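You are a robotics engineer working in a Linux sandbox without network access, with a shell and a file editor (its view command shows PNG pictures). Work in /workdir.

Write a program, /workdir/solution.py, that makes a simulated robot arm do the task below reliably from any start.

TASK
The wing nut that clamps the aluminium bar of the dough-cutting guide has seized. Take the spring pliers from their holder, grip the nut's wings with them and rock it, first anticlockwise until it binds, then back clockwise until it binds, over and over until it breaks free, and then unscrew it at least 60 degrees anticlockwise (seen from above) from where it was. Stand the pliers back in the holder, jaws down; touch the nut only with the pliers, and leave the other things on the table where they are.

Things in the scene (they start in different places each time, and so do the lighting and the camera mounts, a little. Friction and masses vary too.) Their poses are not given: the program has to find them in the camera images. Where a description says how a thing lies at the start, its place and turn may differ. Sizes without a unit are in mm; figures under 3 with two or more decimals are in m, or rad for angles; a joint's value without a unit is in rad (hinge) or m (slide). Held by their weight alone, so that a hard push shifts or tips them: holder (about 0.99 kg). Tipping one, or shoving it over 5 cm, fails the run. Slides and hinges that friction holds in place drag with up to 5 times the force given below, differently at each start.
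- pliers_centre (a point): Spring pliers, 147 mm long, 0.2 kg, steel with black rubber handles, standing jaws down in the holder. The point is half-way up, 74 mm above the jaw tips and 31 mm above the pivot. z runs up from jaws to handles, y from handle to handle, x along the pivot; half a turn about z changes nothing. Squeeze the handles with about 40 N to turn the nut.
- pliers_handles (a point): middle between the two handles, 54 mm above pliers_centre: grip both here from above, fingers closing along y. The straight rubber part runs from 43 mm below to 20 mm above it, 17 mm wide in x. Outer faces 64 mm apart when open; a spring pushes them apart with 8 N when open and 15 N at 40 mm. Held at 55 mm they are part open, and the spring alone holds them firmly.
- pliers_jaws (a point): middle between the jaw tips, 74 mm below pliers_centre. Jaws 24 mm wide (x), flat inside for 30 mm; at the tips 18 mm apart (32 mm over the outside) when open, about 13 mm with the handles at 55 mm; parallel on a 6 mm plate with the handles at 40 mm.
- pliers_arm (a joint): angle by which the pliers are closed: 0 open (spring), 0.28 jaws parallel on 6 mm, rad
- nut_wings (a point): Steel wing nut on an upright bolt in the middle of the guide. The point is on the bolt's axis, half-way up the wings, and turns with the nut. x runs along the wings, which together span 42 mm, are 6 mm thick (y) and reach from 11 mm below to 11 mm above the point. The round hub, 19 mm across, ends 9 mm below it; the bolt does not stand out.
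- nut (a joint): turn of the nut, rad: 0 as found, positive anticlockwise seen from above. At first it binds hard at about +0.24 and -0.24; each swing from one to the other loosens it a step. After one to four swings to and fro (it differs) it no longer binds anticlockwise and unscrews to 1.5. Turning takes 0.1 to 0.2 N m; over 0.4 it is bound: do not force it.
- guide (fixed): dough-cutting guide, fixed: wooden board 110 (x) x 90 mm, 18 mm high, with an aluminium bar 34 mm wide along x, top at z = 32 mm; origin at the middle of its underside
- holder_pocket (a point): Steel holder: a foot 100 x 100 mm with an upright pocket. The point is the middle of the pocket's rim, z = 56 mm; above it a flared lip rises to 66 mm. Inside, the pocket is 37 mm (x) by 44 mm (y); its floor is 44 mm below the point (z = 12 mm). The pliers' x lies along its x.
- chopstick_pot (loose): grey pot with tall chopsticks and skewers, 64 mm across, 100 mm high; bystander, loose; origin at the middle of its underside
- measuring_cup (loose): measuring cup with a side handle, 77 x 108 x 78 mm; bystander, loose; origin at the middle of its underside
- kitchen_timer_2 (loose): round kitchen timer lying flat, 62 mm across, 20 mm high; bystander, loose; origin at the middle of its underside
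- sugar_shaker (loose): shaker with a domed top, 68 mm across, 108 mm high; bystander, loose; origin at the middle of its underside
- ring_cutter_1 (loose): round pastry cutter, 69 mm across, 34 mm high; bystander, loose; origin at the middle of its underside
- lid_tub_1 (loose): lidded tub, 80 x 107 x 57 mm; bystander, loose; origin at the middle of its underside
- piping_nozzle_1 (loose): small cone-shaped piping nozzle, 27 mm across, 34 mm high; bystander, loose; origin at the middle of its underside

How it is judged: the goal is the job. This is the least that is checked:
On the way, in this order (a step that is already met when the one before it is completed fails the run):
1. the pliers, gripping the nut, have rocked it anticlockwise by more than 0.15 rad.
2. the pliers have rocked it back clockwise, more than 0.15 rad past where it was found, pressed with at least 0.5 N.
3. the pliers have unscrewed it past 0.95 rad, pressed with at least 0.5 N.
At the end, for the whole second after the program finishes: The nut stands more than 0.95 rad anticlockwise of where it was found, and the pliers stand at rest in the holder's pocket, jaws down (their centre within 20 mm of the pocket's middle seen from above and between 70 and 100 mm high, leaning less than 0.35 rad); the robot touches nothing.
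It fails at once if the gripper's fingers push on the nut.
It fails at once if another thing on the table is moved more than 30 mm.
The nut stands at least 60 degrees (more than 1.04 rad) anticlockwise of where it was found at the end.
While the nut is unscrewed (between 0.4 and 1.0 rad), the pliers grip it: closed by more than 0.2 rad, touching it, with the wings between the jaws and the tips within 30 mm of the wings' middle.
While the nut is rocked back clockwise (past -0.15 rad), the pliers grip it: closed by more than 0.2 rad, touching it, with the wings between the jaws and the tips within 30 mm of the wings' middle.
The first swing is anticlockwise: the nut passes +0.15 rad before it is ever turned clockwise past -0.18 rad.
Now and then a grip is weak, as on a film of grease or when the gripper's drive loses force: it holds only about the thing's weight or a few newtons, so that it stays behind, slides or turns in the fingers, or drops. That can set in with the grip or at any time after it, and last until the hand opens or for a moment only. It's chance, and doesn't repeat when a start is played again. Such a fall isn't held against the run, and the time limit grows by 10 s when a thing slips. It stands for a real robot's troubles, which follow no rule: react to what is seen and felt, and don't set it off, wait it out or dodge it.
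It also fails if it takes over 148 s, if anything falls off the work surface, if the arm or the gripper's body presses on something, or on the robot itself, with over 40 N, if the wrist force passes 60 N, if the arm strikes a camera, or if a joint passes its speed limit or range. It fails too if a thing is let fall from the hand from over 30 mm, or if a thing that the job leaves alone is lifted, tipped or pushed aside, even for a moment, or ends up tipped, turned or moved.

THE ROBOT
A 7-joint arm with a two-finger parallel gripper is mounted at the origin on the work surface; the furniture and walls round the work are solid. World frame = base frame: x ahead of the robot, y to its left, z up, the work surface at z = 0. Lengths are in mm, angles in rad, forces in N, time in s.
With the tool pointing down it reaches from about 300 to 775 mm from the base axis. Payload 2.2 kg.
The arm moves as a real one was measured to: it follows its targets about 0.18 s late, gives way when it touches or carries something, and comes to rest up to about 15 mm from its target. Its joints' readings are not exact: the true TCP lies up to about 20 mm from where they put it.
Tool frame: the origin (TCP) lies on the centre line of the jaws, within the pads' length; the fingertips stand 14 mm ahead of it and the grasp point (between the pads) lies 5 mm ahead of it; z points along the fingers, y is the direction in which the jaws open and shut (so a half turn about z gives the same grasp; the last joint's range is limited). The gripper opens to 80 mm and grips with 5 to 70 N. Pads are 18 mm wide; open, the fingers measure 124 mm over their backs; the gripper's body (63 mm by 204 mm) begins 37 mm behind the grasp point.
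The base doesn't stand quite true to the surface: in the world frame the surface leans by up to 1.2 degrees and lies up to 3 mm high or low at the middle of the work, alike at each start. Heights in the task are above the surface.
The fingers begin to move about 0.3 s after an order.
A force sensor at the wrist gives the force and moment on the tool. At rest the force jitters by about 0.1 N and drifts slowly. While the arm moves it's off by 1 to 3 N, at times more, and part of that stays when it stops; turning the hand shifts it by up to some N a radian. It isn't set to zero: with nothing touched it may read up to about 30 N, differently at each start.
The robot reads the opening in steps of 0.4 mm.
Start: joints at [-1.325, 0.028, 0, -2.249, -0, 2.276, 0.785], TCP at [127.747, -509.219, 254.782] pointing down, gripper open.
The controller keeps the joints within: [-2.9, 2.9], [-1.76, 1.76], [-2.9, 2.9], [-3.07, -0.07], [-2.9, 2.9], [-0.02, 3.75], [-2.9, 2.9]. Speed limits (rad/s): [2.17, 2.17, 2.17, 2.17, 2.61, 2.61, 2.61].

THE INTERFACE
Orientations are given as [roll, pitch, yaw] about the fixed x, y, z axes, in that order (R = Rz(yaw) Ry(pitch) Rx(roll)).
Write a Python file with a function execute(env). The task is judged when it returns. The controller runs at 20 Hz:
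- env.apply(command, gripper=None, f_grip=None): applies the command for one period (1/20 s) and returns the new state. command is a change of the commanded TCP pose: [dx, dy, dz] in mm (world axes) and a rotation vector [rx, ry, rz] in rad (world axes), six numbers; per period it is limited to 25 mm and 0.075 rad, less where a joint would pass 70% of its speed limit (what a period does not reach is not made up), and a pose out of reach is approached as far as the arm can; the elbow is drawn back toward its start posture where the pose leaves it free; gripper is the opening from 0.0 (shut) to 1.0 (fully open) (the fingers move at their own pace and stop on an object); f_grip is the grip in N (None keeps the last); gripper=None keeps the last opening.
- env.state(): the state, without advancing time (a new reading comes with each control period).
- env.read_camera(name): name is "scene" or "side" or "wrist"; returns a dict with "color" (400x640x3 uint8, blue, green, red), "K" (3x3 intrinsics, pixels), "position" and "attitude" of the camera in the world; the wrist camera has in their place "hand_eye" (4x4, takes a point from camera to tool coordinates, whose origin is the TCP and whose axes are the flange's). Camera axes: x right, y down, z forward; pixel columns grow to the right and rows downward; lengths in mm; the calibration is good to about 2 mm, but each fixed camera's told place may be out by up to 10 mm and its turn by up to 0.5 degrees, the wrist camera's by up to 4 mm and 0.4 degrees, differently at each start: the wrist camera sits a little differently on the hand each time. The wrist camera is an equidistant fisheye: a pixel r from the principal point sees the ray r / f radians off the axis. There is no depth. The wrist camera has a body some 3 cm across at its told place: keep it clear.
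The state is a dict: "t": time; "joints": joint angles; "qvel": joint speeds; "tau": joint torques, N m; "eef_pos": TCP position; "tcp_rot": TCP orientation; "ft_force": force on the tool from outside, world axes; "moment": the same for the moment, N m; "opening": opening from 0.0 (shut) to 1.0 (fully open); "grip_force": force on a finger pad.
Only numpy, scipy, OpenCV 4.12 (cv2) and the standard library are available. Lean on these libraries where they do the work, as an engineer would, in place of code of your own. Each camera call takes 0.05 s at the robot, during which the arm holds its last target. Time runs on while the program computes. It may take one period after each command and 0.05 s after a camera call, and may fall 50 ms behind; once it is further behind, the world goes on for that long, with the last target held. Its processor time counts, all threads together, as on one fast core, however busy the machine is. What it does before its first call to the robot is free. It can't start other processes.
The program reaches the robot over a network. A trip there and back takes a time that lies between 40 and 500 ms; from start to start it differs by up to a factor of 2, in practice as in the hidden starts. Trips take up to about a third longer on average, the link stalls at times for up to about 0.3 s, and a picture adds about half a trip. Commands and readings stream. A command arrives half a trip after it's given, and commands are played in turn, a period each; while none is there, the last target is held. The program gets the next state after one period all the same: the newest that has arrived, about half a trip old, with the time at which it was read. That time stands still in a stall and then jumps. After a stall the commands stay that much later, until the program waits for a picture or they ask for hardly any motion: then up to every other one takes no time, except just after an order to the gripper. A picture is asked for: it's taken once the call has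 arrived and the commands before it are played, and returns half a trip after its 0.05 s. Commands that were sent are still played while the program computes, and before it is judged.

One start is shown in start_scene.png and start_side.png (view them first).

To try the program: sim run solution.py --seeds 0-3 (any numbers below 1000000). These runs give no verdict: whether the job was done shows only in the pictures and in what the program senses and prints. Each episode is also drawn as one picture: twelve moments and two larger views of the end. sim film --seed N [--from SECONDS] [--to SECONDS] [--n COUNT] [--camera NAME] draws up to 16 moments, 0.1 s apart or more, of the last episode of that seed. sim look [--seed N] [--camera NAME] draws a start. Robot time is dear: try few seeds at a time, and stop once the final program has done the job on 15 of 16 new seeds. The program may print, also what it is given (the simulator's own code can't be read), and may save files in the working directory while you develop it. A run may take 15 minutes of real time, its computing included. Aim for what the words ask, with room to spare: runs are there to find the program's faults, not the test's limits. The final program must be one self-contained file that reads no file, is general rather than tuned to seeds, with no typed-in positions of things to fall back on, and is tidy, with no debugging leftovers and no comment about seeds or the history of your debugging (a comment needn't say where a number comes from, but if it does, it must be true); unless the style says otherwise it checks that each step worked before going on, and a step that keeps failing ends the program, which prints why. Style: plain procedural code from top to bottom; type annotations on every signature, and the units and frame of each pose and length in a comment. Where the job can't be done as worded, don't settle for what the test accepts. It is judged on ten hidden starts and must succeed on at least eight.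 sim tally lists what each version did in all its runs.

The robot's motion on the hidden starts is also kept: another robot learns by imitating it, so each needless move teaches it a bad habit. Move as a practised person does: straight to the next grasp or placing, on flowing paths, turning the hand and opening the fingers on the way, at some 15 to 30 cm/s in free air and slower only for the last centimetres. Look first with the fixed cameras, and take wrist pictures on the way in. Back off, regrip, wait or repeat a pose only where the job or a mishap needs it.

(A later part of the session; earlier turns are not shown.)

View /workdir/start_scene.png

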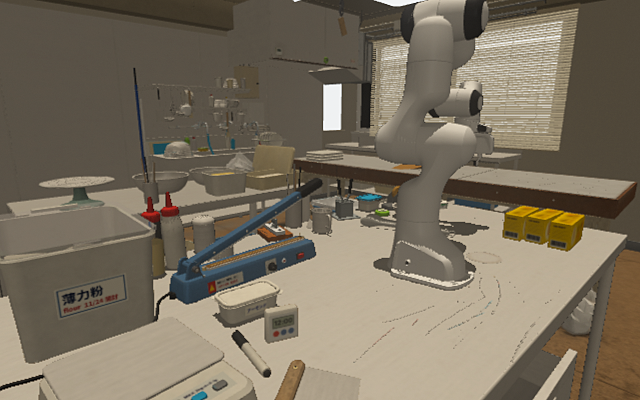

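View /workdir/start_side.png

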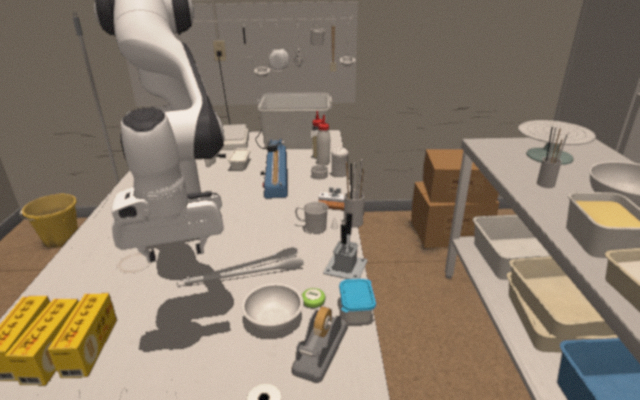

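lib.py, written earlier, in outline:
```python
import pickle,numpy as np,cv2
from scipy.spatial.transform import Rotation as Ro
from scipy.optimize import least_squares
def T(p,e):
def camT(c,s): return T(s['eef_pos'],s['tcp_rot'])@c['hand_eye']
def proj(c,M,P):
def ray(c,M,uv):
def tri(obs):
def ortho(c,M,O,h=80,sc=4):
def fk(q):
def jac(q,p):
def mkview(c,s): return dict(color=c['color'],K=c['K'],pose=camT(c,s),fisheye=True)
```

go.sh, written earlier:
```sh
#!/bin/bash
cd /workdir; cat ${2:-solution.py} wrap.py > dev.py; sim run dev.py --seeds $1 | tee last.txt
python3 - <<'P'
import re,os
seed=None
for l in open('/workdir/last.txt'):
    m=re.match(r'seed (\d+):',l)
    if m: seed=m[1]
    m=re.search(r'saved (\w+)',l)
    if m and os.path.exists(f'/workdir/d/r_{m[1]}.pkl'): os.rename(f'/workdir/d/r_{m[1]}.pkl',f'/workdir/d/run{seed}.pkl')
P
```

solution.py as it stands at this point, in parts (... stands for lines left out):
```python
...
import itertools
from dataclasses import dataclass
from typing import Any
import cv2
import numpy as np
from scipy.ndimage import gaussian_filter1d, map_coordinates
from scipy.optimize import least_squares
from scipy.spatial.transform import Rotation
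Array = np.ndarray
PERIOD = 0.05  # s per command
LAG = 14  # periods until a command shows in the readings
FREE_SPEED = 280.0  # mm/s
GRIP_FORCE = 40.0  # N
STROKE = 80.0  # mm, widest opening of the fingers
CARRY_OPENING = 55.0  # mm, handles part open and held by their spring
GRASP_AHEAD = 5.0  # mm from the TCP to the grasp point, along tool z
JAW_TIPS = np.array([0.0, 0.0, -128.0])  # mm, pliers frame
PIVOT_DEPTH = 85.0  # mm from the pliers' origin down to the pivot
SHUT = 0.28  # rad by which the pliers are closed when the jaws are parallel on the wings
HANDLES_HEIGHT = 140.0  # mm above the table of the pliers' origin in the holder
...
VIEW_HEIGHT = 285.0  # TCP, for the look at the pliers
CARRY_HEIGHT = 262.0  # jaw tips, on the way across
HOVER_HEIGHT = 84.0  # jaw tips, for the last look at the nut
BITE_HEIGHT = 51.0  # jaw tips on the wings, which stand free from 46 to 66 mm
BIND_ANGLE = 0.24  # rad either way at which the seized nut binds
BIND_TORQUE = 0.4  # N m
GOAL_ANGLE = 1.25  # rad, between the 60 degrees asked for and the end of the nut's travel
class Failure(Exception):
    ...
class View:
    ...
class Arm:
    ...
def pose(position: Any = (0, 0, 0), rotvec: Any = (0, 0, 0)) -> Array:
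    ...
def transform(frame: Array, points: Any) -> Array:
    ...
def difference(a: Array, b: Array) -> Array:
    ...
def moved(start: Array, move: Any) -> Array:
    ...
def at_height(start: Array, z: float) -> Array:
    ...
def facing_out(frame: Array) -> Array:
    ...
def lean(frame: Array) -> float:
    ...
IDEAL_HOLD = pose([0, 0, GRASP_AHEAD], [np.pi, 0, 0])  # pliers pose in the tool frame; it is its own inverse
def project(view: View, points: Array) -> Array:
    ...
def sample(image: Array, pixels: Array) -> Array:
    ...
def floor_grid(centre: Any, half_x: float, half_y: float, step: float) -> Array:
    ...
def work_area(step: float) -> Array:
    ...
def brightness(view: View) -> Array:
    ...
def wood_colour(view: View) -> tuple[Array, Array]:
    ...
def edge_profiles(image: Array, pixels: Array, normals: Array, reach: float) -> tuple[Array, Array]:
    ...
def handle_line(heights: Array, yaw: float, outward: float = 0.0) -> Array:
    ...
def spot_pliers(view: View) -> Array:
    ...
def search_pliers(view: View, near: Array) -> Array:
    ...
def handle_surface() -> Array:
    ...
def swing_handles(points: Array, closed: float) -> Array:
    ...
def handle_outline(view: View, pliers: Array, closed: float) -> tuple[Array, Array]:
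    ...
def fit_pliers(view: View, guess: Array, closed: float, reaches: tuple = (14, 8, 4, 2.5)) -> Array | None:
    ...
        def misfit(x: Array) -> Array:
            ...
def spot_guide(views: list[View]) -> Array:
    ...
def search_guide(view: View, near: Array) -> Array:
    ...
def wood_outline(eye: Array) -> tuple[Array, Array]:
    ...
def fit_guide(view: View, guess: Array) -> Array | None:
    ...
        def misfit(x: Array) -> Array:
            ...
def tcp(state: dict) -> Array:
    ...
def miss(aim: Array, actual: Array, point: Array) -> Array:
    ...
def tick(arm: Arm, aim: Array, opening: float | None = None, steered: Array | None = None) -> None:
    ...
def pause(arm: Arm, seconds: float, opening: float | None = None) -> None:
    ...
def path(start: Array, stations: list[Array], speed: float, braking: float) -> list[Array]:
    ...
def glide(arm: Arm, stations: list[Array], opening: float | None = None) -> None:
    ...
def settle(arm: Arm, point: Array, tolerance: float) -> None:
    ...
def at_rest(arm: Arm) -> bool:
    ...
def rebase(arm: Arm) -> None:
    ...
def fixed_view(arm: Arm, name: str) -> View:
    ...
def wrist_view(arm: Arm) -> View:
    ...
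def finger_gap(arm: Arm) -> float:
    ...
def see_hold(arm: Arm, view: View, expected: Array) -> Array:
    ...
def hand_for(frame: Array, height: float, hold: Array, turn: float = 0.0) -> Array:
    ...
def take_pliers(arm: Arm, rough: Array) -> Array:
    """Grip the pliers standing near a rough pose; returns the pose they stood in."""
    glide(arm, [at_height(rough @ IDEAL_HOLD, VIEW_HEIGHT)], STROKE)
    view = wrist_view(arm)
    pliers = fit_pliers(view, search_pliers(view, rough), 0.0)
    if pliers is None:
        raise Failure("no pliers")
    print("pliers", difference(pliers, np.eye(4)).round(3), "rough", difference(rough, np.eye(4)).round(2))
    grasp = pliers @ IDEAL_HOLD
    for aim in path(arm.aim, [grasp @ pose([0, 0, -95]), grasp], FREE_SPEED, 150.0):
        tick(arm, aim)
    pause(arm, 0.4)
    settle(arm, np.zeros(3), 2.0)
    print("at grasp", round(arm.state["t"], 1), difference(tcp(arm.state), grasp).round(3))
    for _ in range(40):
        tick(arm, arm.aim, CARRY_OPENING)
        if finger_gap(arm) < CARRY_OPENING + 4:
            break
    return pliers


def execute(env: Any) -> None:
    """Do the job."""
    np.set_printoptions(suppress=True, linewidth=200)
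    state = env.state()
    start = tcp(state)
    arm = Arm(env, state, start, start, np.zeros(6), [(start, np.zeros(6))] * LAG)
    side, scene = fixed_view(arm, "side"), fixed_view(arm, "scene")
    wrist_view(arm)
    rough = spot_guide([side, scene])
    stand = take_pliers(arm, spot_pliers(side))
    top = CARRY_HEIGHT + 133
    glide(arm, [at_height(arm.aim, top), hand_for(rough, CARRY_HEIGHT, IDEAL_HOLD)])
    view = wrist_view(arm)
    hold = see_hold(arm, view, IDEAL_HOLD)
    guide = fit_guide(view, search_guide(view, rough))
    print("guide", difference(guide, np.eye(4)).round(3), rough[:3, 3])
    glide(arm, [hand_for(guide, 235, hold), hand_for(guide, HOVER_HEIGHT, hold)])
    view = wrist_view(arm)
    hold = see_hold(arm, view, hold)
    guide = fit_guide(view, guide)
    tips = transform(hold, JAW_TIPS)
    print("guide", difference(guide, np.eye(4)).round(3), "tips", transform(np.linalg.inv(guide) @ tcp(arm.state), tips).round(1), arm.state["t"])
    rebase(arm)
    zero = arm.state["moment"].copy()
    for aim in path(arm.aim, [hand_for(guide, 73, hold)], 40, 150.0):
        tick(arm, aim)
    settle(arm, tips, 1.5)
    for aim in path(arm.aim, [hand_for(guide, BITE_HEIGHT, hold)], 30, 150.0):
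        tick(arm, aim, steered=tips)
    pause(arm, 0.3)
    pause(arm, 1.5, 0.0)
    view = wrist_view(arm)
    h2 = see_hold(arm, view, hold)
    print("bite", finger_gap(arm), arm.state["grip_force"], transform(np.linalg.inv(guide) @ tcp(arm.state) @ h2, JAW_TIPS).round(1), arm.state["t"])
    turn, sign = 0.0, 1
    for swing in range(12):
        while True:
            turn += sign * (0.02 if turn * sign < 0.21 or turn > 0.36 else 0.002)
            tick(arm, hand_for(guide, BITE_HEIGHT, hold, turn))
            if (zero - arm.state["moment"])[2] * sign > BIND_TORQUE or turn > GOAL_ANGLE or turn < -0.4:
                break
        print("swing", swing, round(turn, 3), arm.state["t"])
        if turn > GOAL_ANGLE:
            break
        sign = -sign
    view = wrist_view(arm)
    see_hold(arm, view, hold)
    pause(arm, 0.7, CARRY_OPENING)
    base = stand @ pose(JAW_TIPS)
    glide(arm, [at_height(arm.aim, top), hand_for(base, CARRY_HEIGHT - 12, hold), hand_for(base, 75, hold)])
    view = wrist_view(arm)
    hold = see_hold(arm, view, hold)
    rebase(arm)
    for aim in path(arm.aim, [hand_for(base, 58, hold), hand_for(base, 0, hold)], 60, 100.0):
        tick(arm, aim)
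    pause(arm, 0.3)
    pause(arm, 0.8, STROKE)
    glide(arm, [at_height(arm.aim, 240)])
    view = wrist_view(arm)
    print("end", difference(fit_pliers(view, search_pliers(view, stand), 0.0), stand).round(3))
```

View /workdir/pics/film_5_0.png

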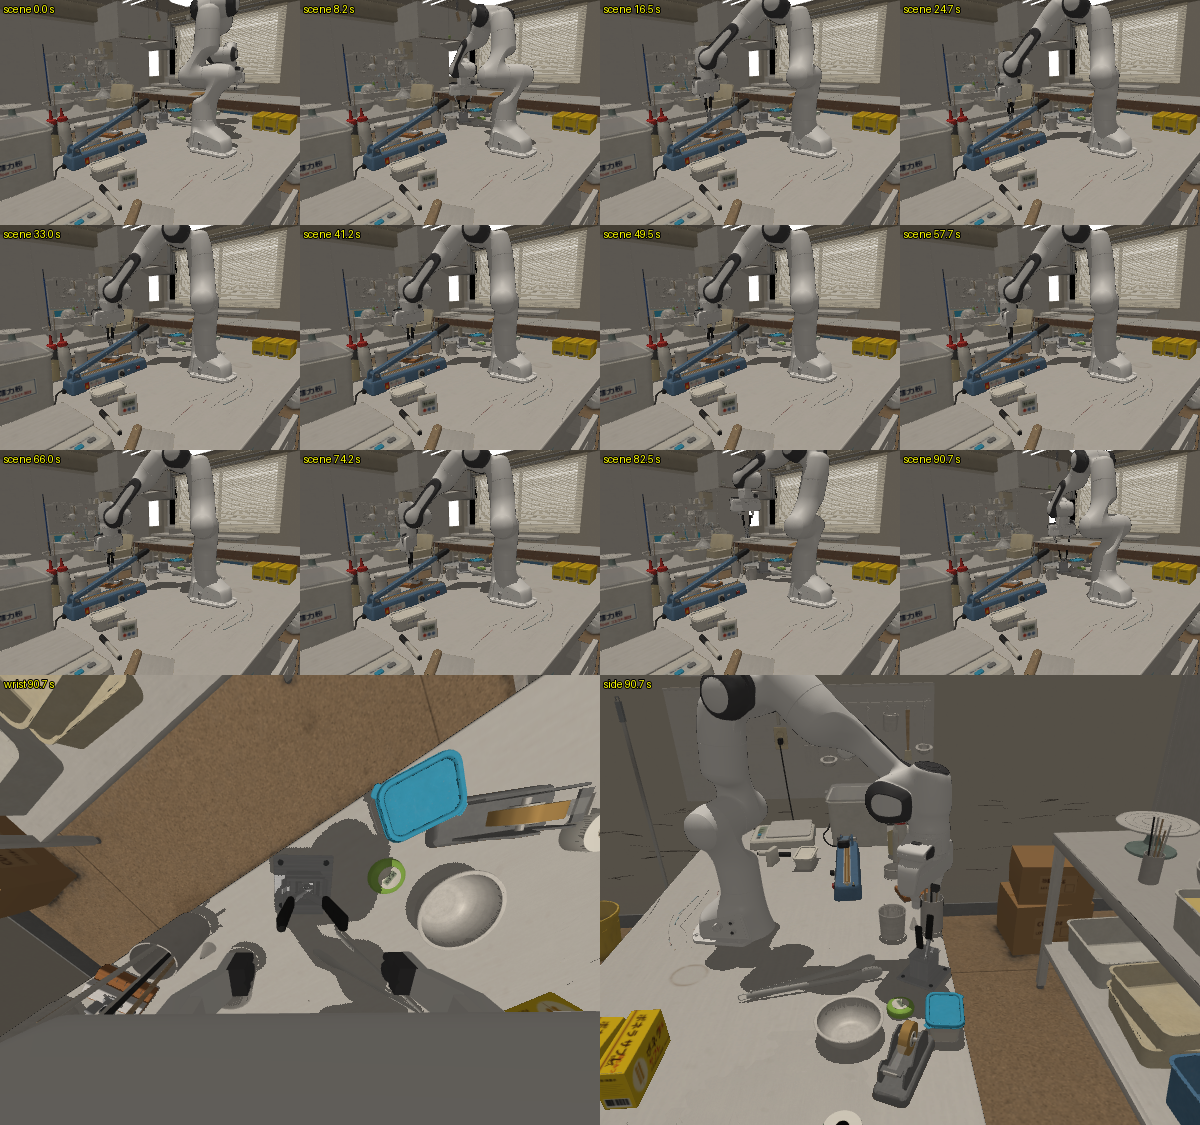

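```bash
cd /workdir; cat > pl.py <<'E'
from lib import *
import sys
ims=[]
for sd in sys.argv[1:]:
    l,p=pickle.load(open(f'd/run{sd}.pkl','rb'))
    S=[s for d,g,s in l if s['opening']*80<45 and s['grip_force']>20]
    y=np.array([s['tcp_rot'][2] for s in S]);y-=y[0];m=np.array([s['moment'][2] for s in S])
    im=np.full((900,950,3),255,'u1')
    X=lambda a:int(400+a*1100)
    for a in np.arange(-.3,.51,.1): cv2.line(im,(X(a),0),(X(a),900),(200,200,200));cv2.putText(im,'%.1f'%a,(X(a),12),0,.4,0)
    k=0;sg=1;ext=0
    for i in range(1,len(y)):
        if (y[i]-ext)*sg>0: ext=y[i]
        elif (ext-y[i])*sg>.03: sg=-sg;k+=1;ext=y[i]
        Y=lambda v:int(110+(k//2)*140+v*130)
        cv2.line(im,(0,Y(0)),(950,Y(0)),(220,220,220))
        cv2.line(im,(X(y[i-1]),Y(m[i-1])),(X(y[i]),Y(m[i])),(0,0,255) if sg>0 else (255,0,0),1,16)
    ims.append(im)
cv2.imwrite('m.png',np.hstack(ims))
E
python3 pl.py 0 1; python3 -c "
from lib import *
im=[]
for sd in (0,1):
  l,p=pickle.load(open(f'd/run{sd}.pkl','rb'))
  im.append(np.hstack([cv2.resize((255*(c['color'][60:260,240:440]/190)**.7).clip(0,255).astype('u1'),(480,480),interpolation=2) for n,c,s in p[4:8]]))
cv2.imwrite('m2.png',np.vstack(im))"
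```

View /workdir/m.png

View /workdir/m2.png

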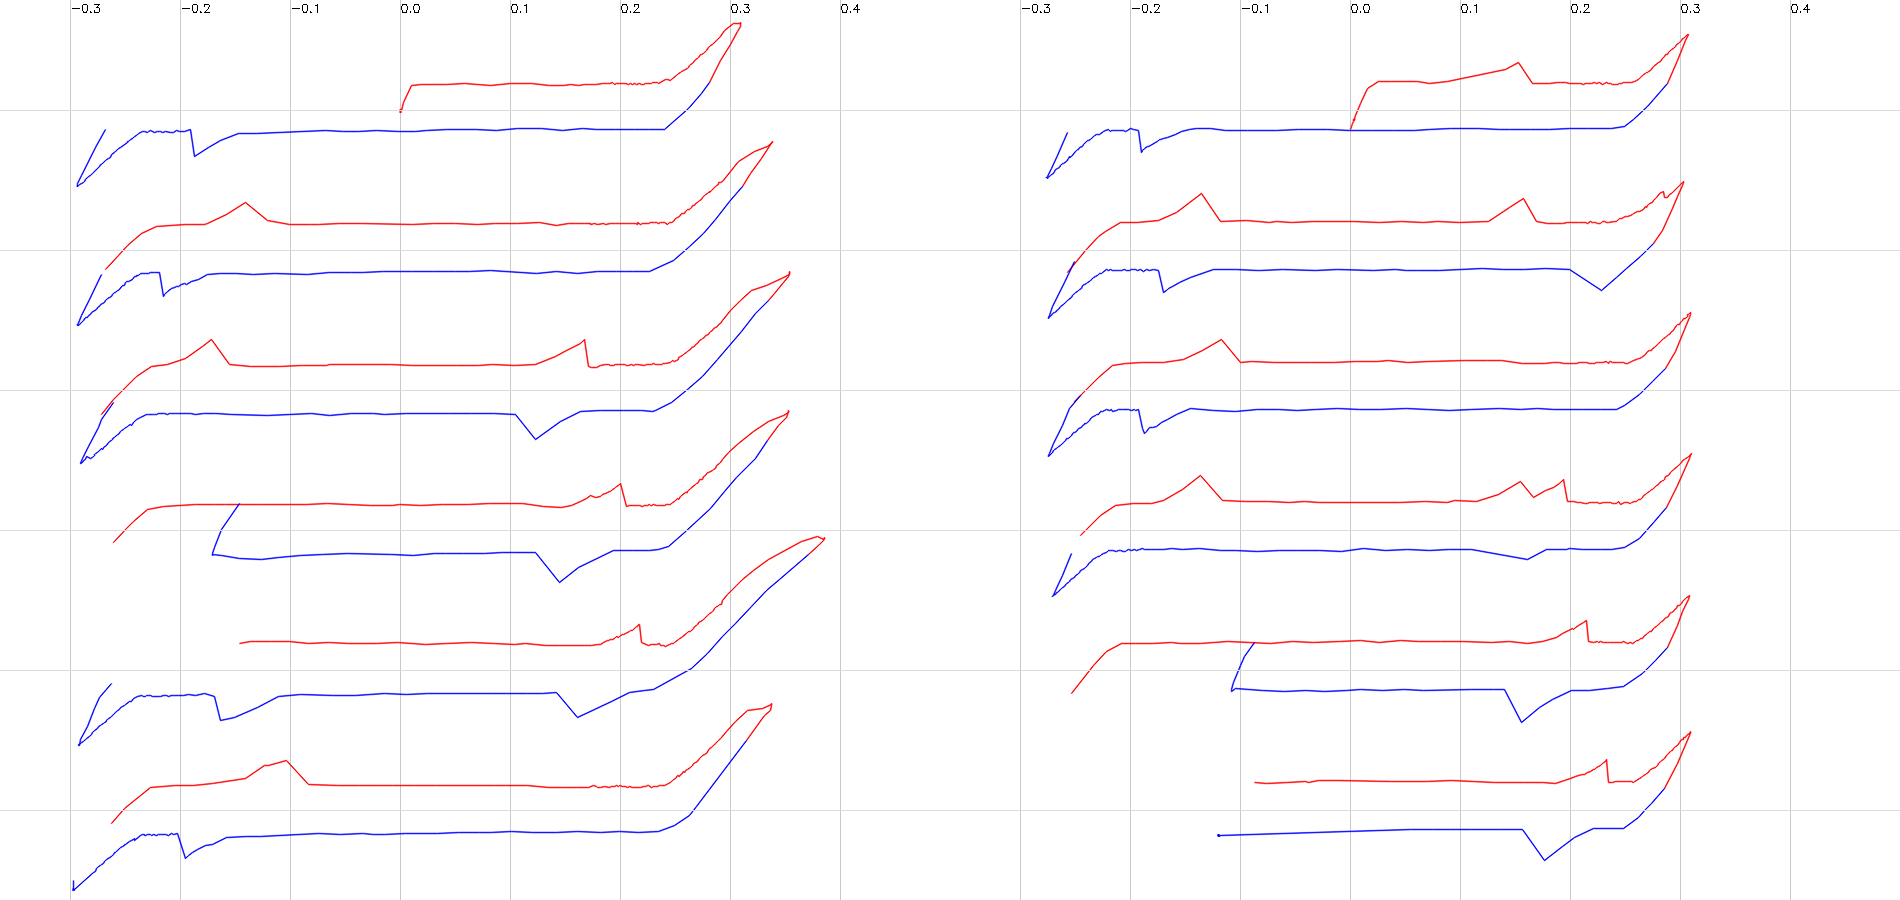

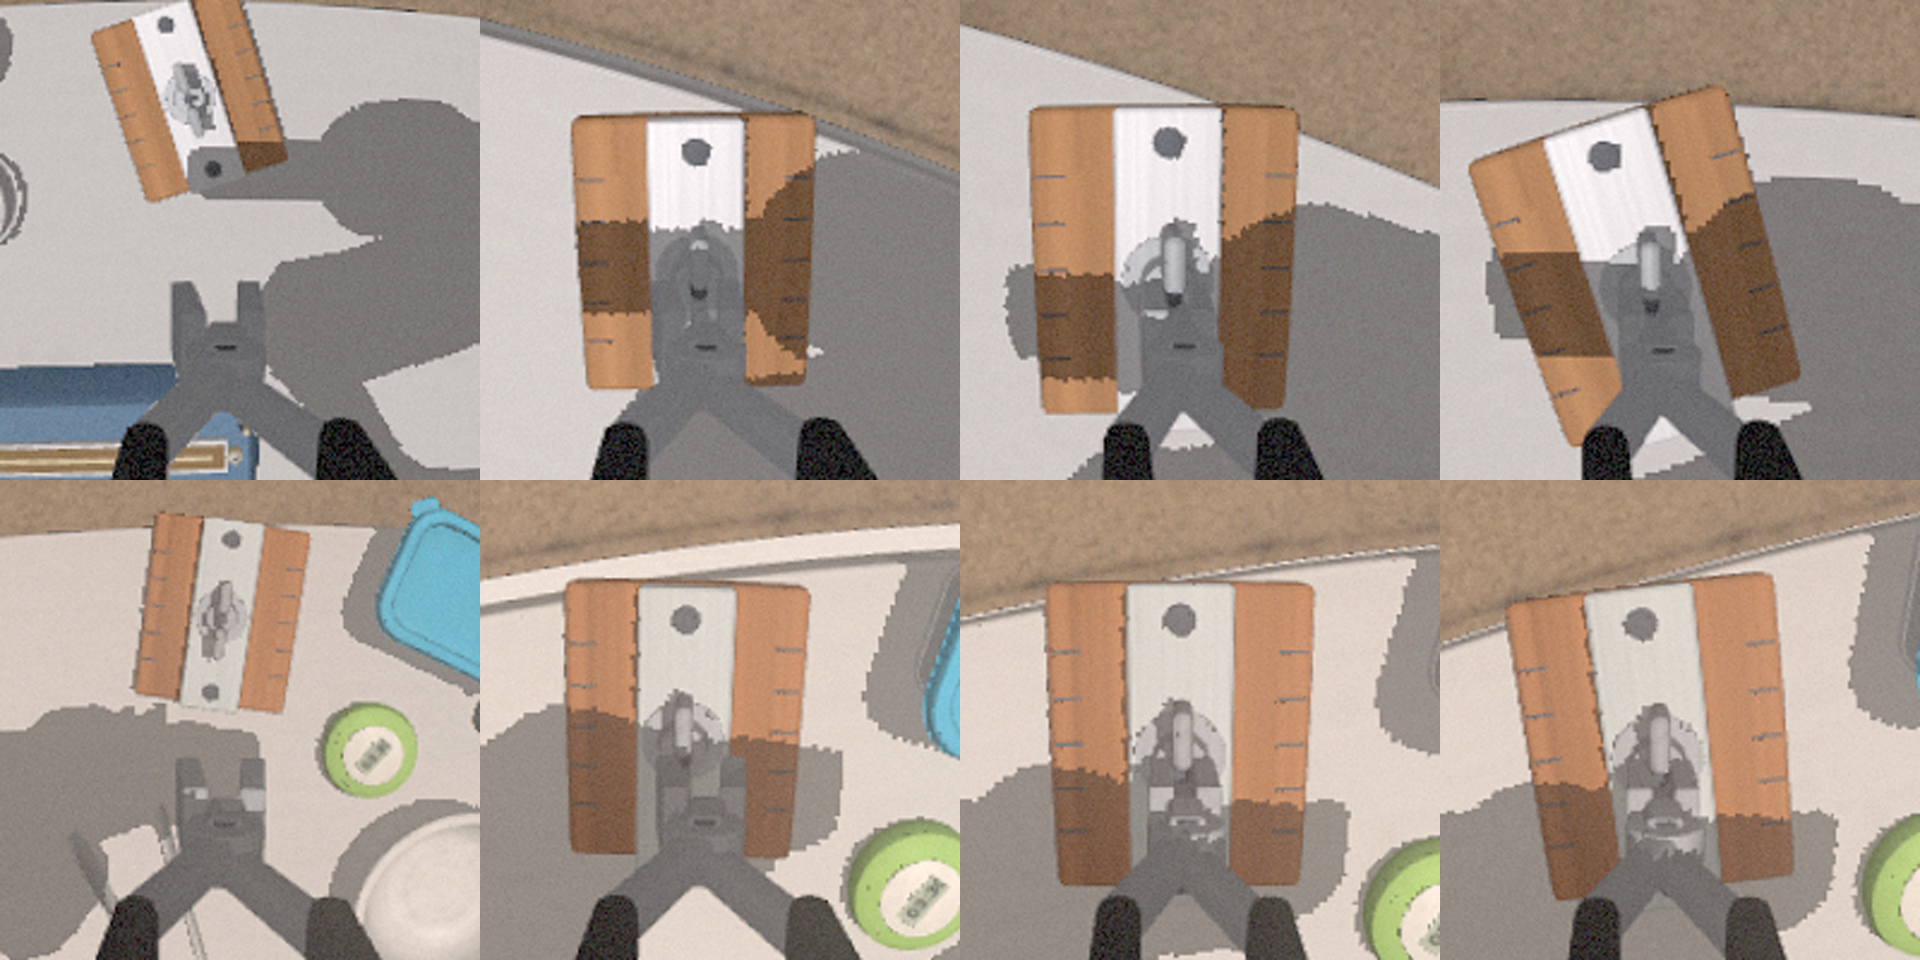

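```bash
cd /workdir; cat > pl2.py <<'E'
from lib import *
import sys
sd=sys.argv[1]
l,p=pickle.load(open(f'd/run{sd}.pkl','rb'))
S=[s for d,g,s in l if s['opening']*80<45 and s['grip_force']>20]
t=np.array([s['t'] for s in S]);y=np.array([s['tcp_rot'][2] for s in S]);y-=y[0];m=np.array([s['moment'][2] for s in S])
W=float(sys.argv[2]) if len(sys.argv)>2 else 15;t=t-t[0];rows=int(t[-1]/W)+1
im=np.full((rows*320,1900,3),255,'u1')
for r in range(rows):
    for v in(-.4,-.2,0,.2,.4): cv2.line(im,(0,int(r*320+160-v*200)),(1900,int(r*320+160-v*200)),(215,215,215) if v else (150,150,150))
    for k in range(int(W)): cv2.putText(im,'%d'%(r*W+k+S[0]['t']),(int(k/W*1900),r*320+12),0,.4,0)
    for v,c in((y*2,(255,0,0)),(-m,(0,0,255))):
        P=np.stack([(t-r*W)/W*1900,r*320+160-v*200],1).astype('i4');cv2.polylines(im,[P],False,c,1,16)
        for q in P: cv2.circle(im,tuple(q),1,c,-1)
cv2.imwrite('m.png',im)
E
python3 pl2.py 1 12
```

View /workdir/m.png

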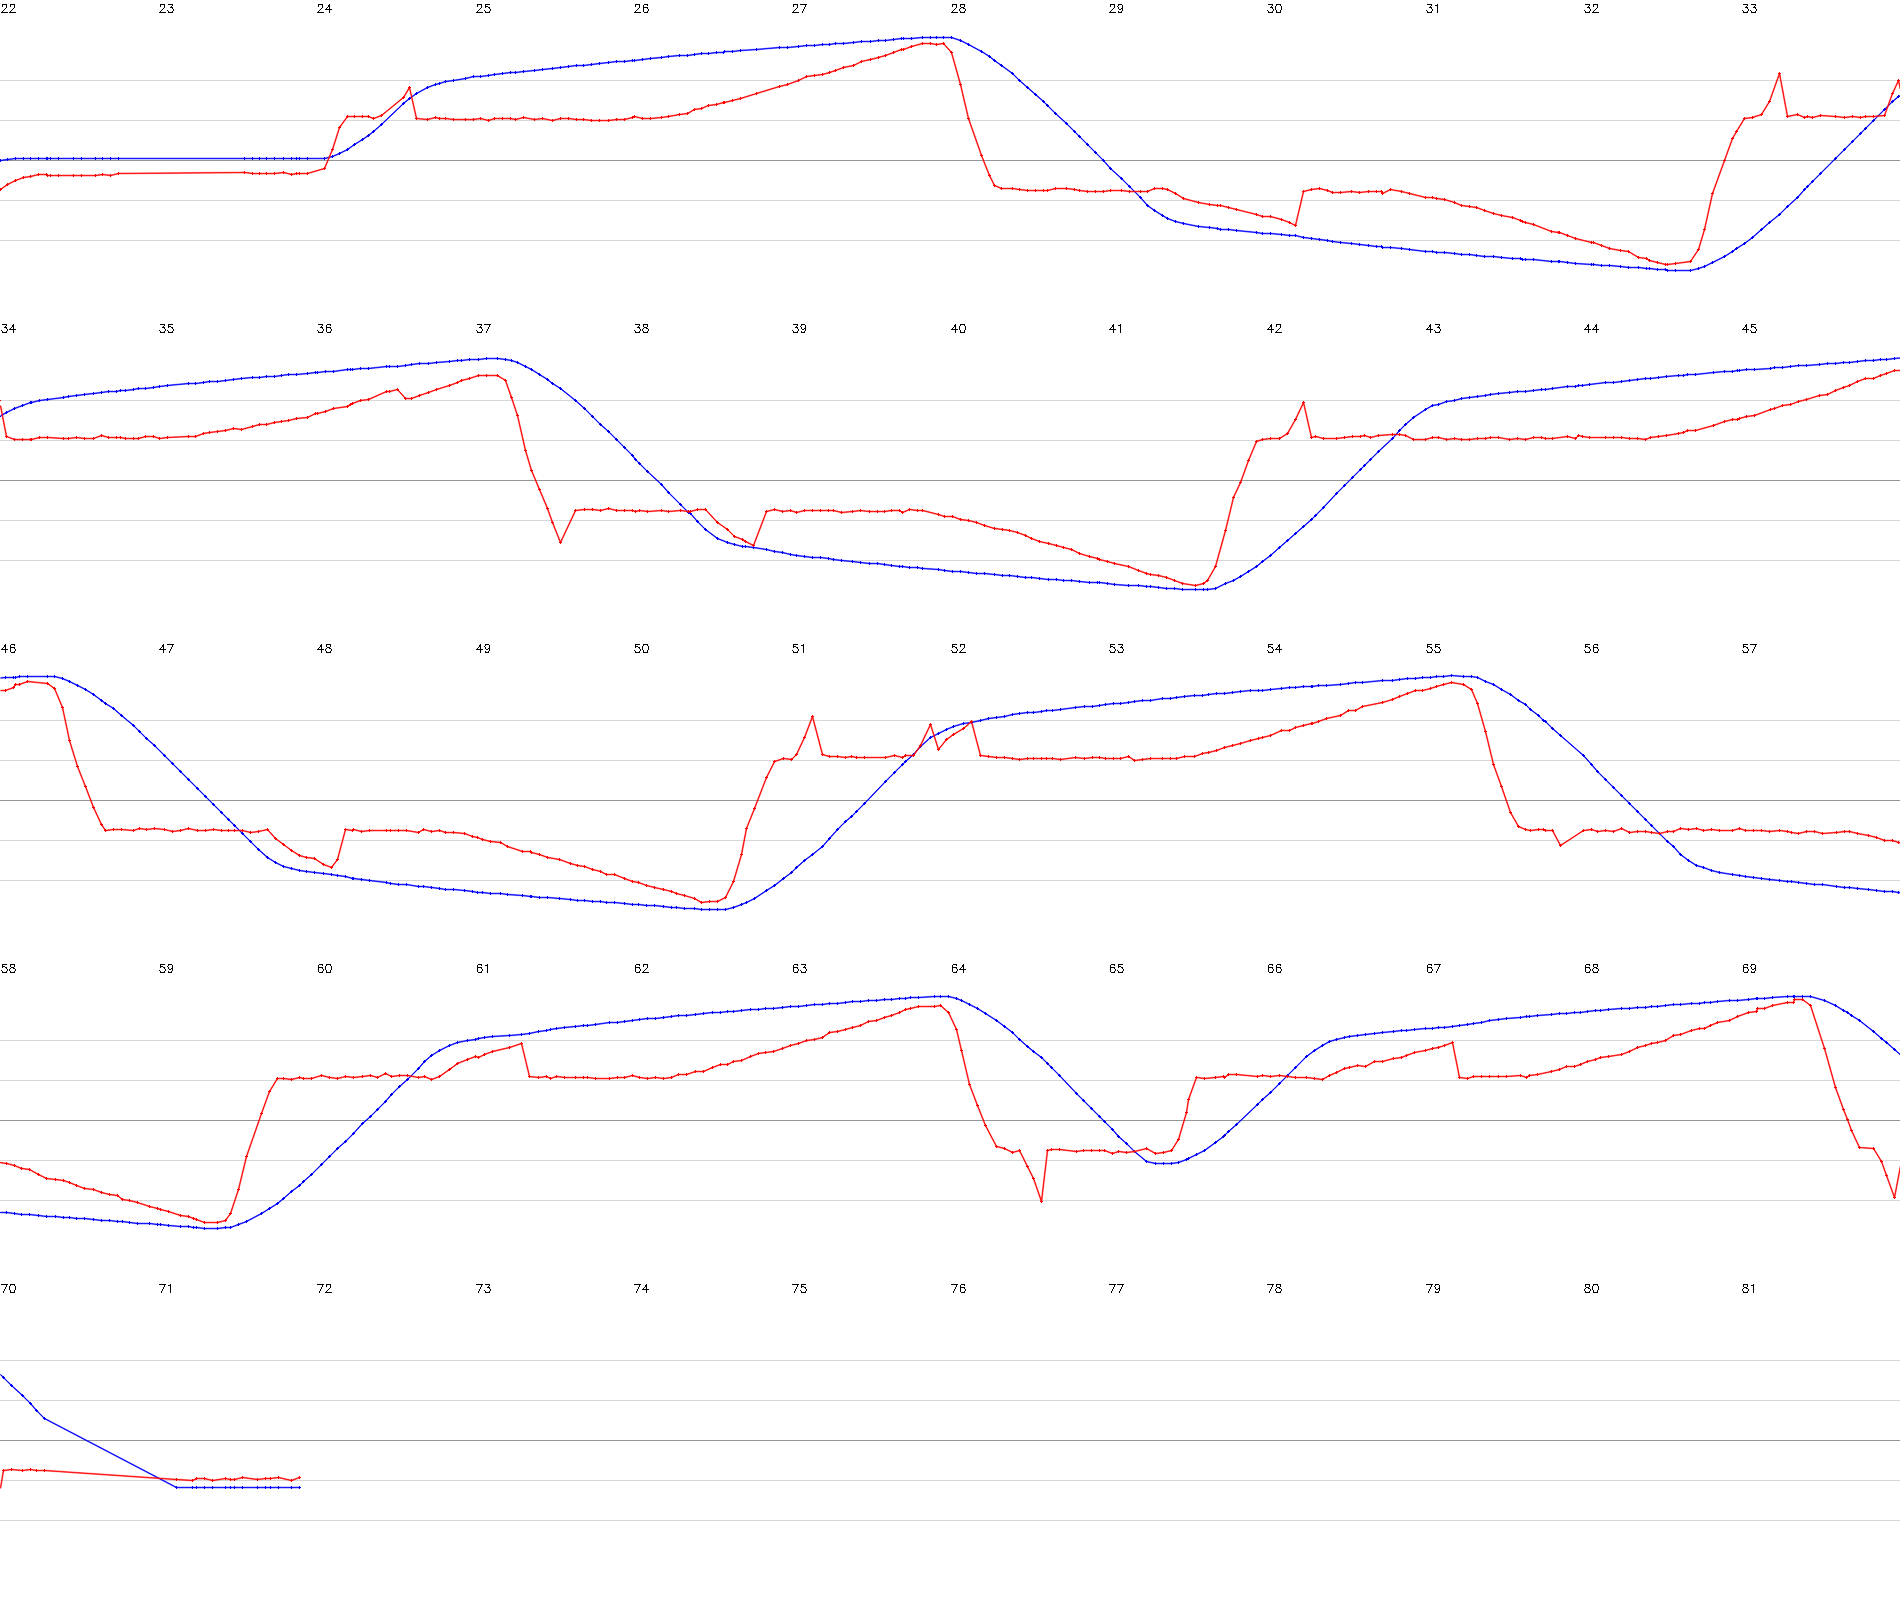

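```bash
cd /workdir; python3 - <<'E'
s=open('solution.py').read()
a=s.index('    turn, sign = 0.0, 1');b=s.index('    view = wrist_view(arm)\n    see_hold(arm, view, hold)\n')
new='''    turn, sign = 0.0, 1
    for swing in range(31):
        for t in np.linspace(turn, sign*.345, 13)[1:]: tick(arm, hand_for(guide, BITE_HEIGHT, hold, t))
        turn = sign*.345
        pause(arm, 1.2 if sign>0 else .45)
        m=(zero - arm.state["moment"])[2]
        print("swing", swing, round(m,2), round(arm.state["t"],1))
        if sign>0 and m<.27:
            for t in np.linspace(turn, 1.25, 40)[1:]: tick(arm, hand_for(guide, BITE_HEIGHT, hold, t))
            break
        sign = -sign
'''
open('e1.py','w').write(s[:a]+new+s[b:])
E
sed -i 's/Y=lambda v:int(110+(k\/\/2)\*140+v\*130)/Y=lambda v:int(90+(k\/\/2)*90+v*100)/; s/(900,950,3)/(1550,950,3)/; s/(X(a),900)/(X(a),1550)/' pl.py
./go.sh 0-1 e1.py | grep -v swing; python3 pl.py 0 1
```

View /workdir/m.png

```text
seed 0: ran (64.11 s, 0.48 s of it while the program computed)
  peaks (forces smoothed over 0.04 s; joint_speed as a share of its limit): {'wrist_N': 5.05, 'joint_speed': 0.41}
  printed:
    pliers [ 483.976 -262.114  151.432   -0.033   -0.025   -0.556] rough [ 480.   -258.    140.      0.      0.     -0.52]
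    at grasp 8.8 [1.663 1.059 2.518 0.016 0.003 0.009]
    hold [-3.3   -0.94  -3.837  0.041 -0.022  0.001]
    guide [504.152 186.921  -1.308  -0.002  -0.004   0.324] [450. 180.   0.]
    hold [-3.325 -0.93  -3.881  0.041 -0.025  0.   ]
    guide [502.059 185.442  -1.388  -0.015  -0.051   0.333] tips [ 5.3  2.6 80.9] 16.7583
    hold [-3.631 -1.32  -6.359  0.052 -0.022 -0.002]
    bite 37.238260869565224 39.46592423547173 [-4.7  2.1 50.3] 23.8833
    hold [-3.718 -1.248 -6.371  0.056 -0.013 -0.004]
    hold [-3.06  -0.887 -3.636  0.041 -0.02   0.001]
    end [-1.748 -0.355 -0.161 -0.001 -0.006 -0.002]
    saved 78414
seed 1: ran (48.39 s, 0.5 s of it while the program computed)
  peaks (forces smoothed over 0.04 s; joint_speed as a share of its limit): {'wrist_N': 6.22, 'joint_speed': 0.4}
  printed:
    pliers [465.923  86.95  143.963  -0.027  -0.017   0.037] rough [464.  54. 140.   0.   0.   0.]
    at grasp 8.8 [ 1.282  0.733 10.435  0.01   0.013  0.007]
    hold [-4.24   2.687 -6.126 -0.002 -0.038 -0.006]
    guide [ 500.31  -310.826    7.301   -0.014   -0.004   -0.152] [ 468. -300.    0.]
    hold [-4.198  2.69  -6.129 -0.003 -0.044 -0.006]
    guide [ 499.534 -309.027    8.11    -0.042   -0.04    -0.152] tips [ 2.9 -6.  80.5] 16.0917
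    hold [-3.393  2.655 -7.53  -0.004 -0.022 -0.008]
    bite 36.869565217391305 40.030614137649536 [-5.5  0.4 51.5] 23.6083
    hold [-3.619  2.758 -7.726  0.004 -0.009 -0.01 ]
    hold [-4.434  2.646 -6.21  -0.002 -0.041 -0.005]
    end [-1.125 -2.592 -0.935  0.002 -0.006 -0.003]
    saved 32070
seed 0 drawn, picture: /workdir/pics/film_7_0.png
seed 1 drawn, picture: /workdir/pics/film_7_1.png
2 run
```

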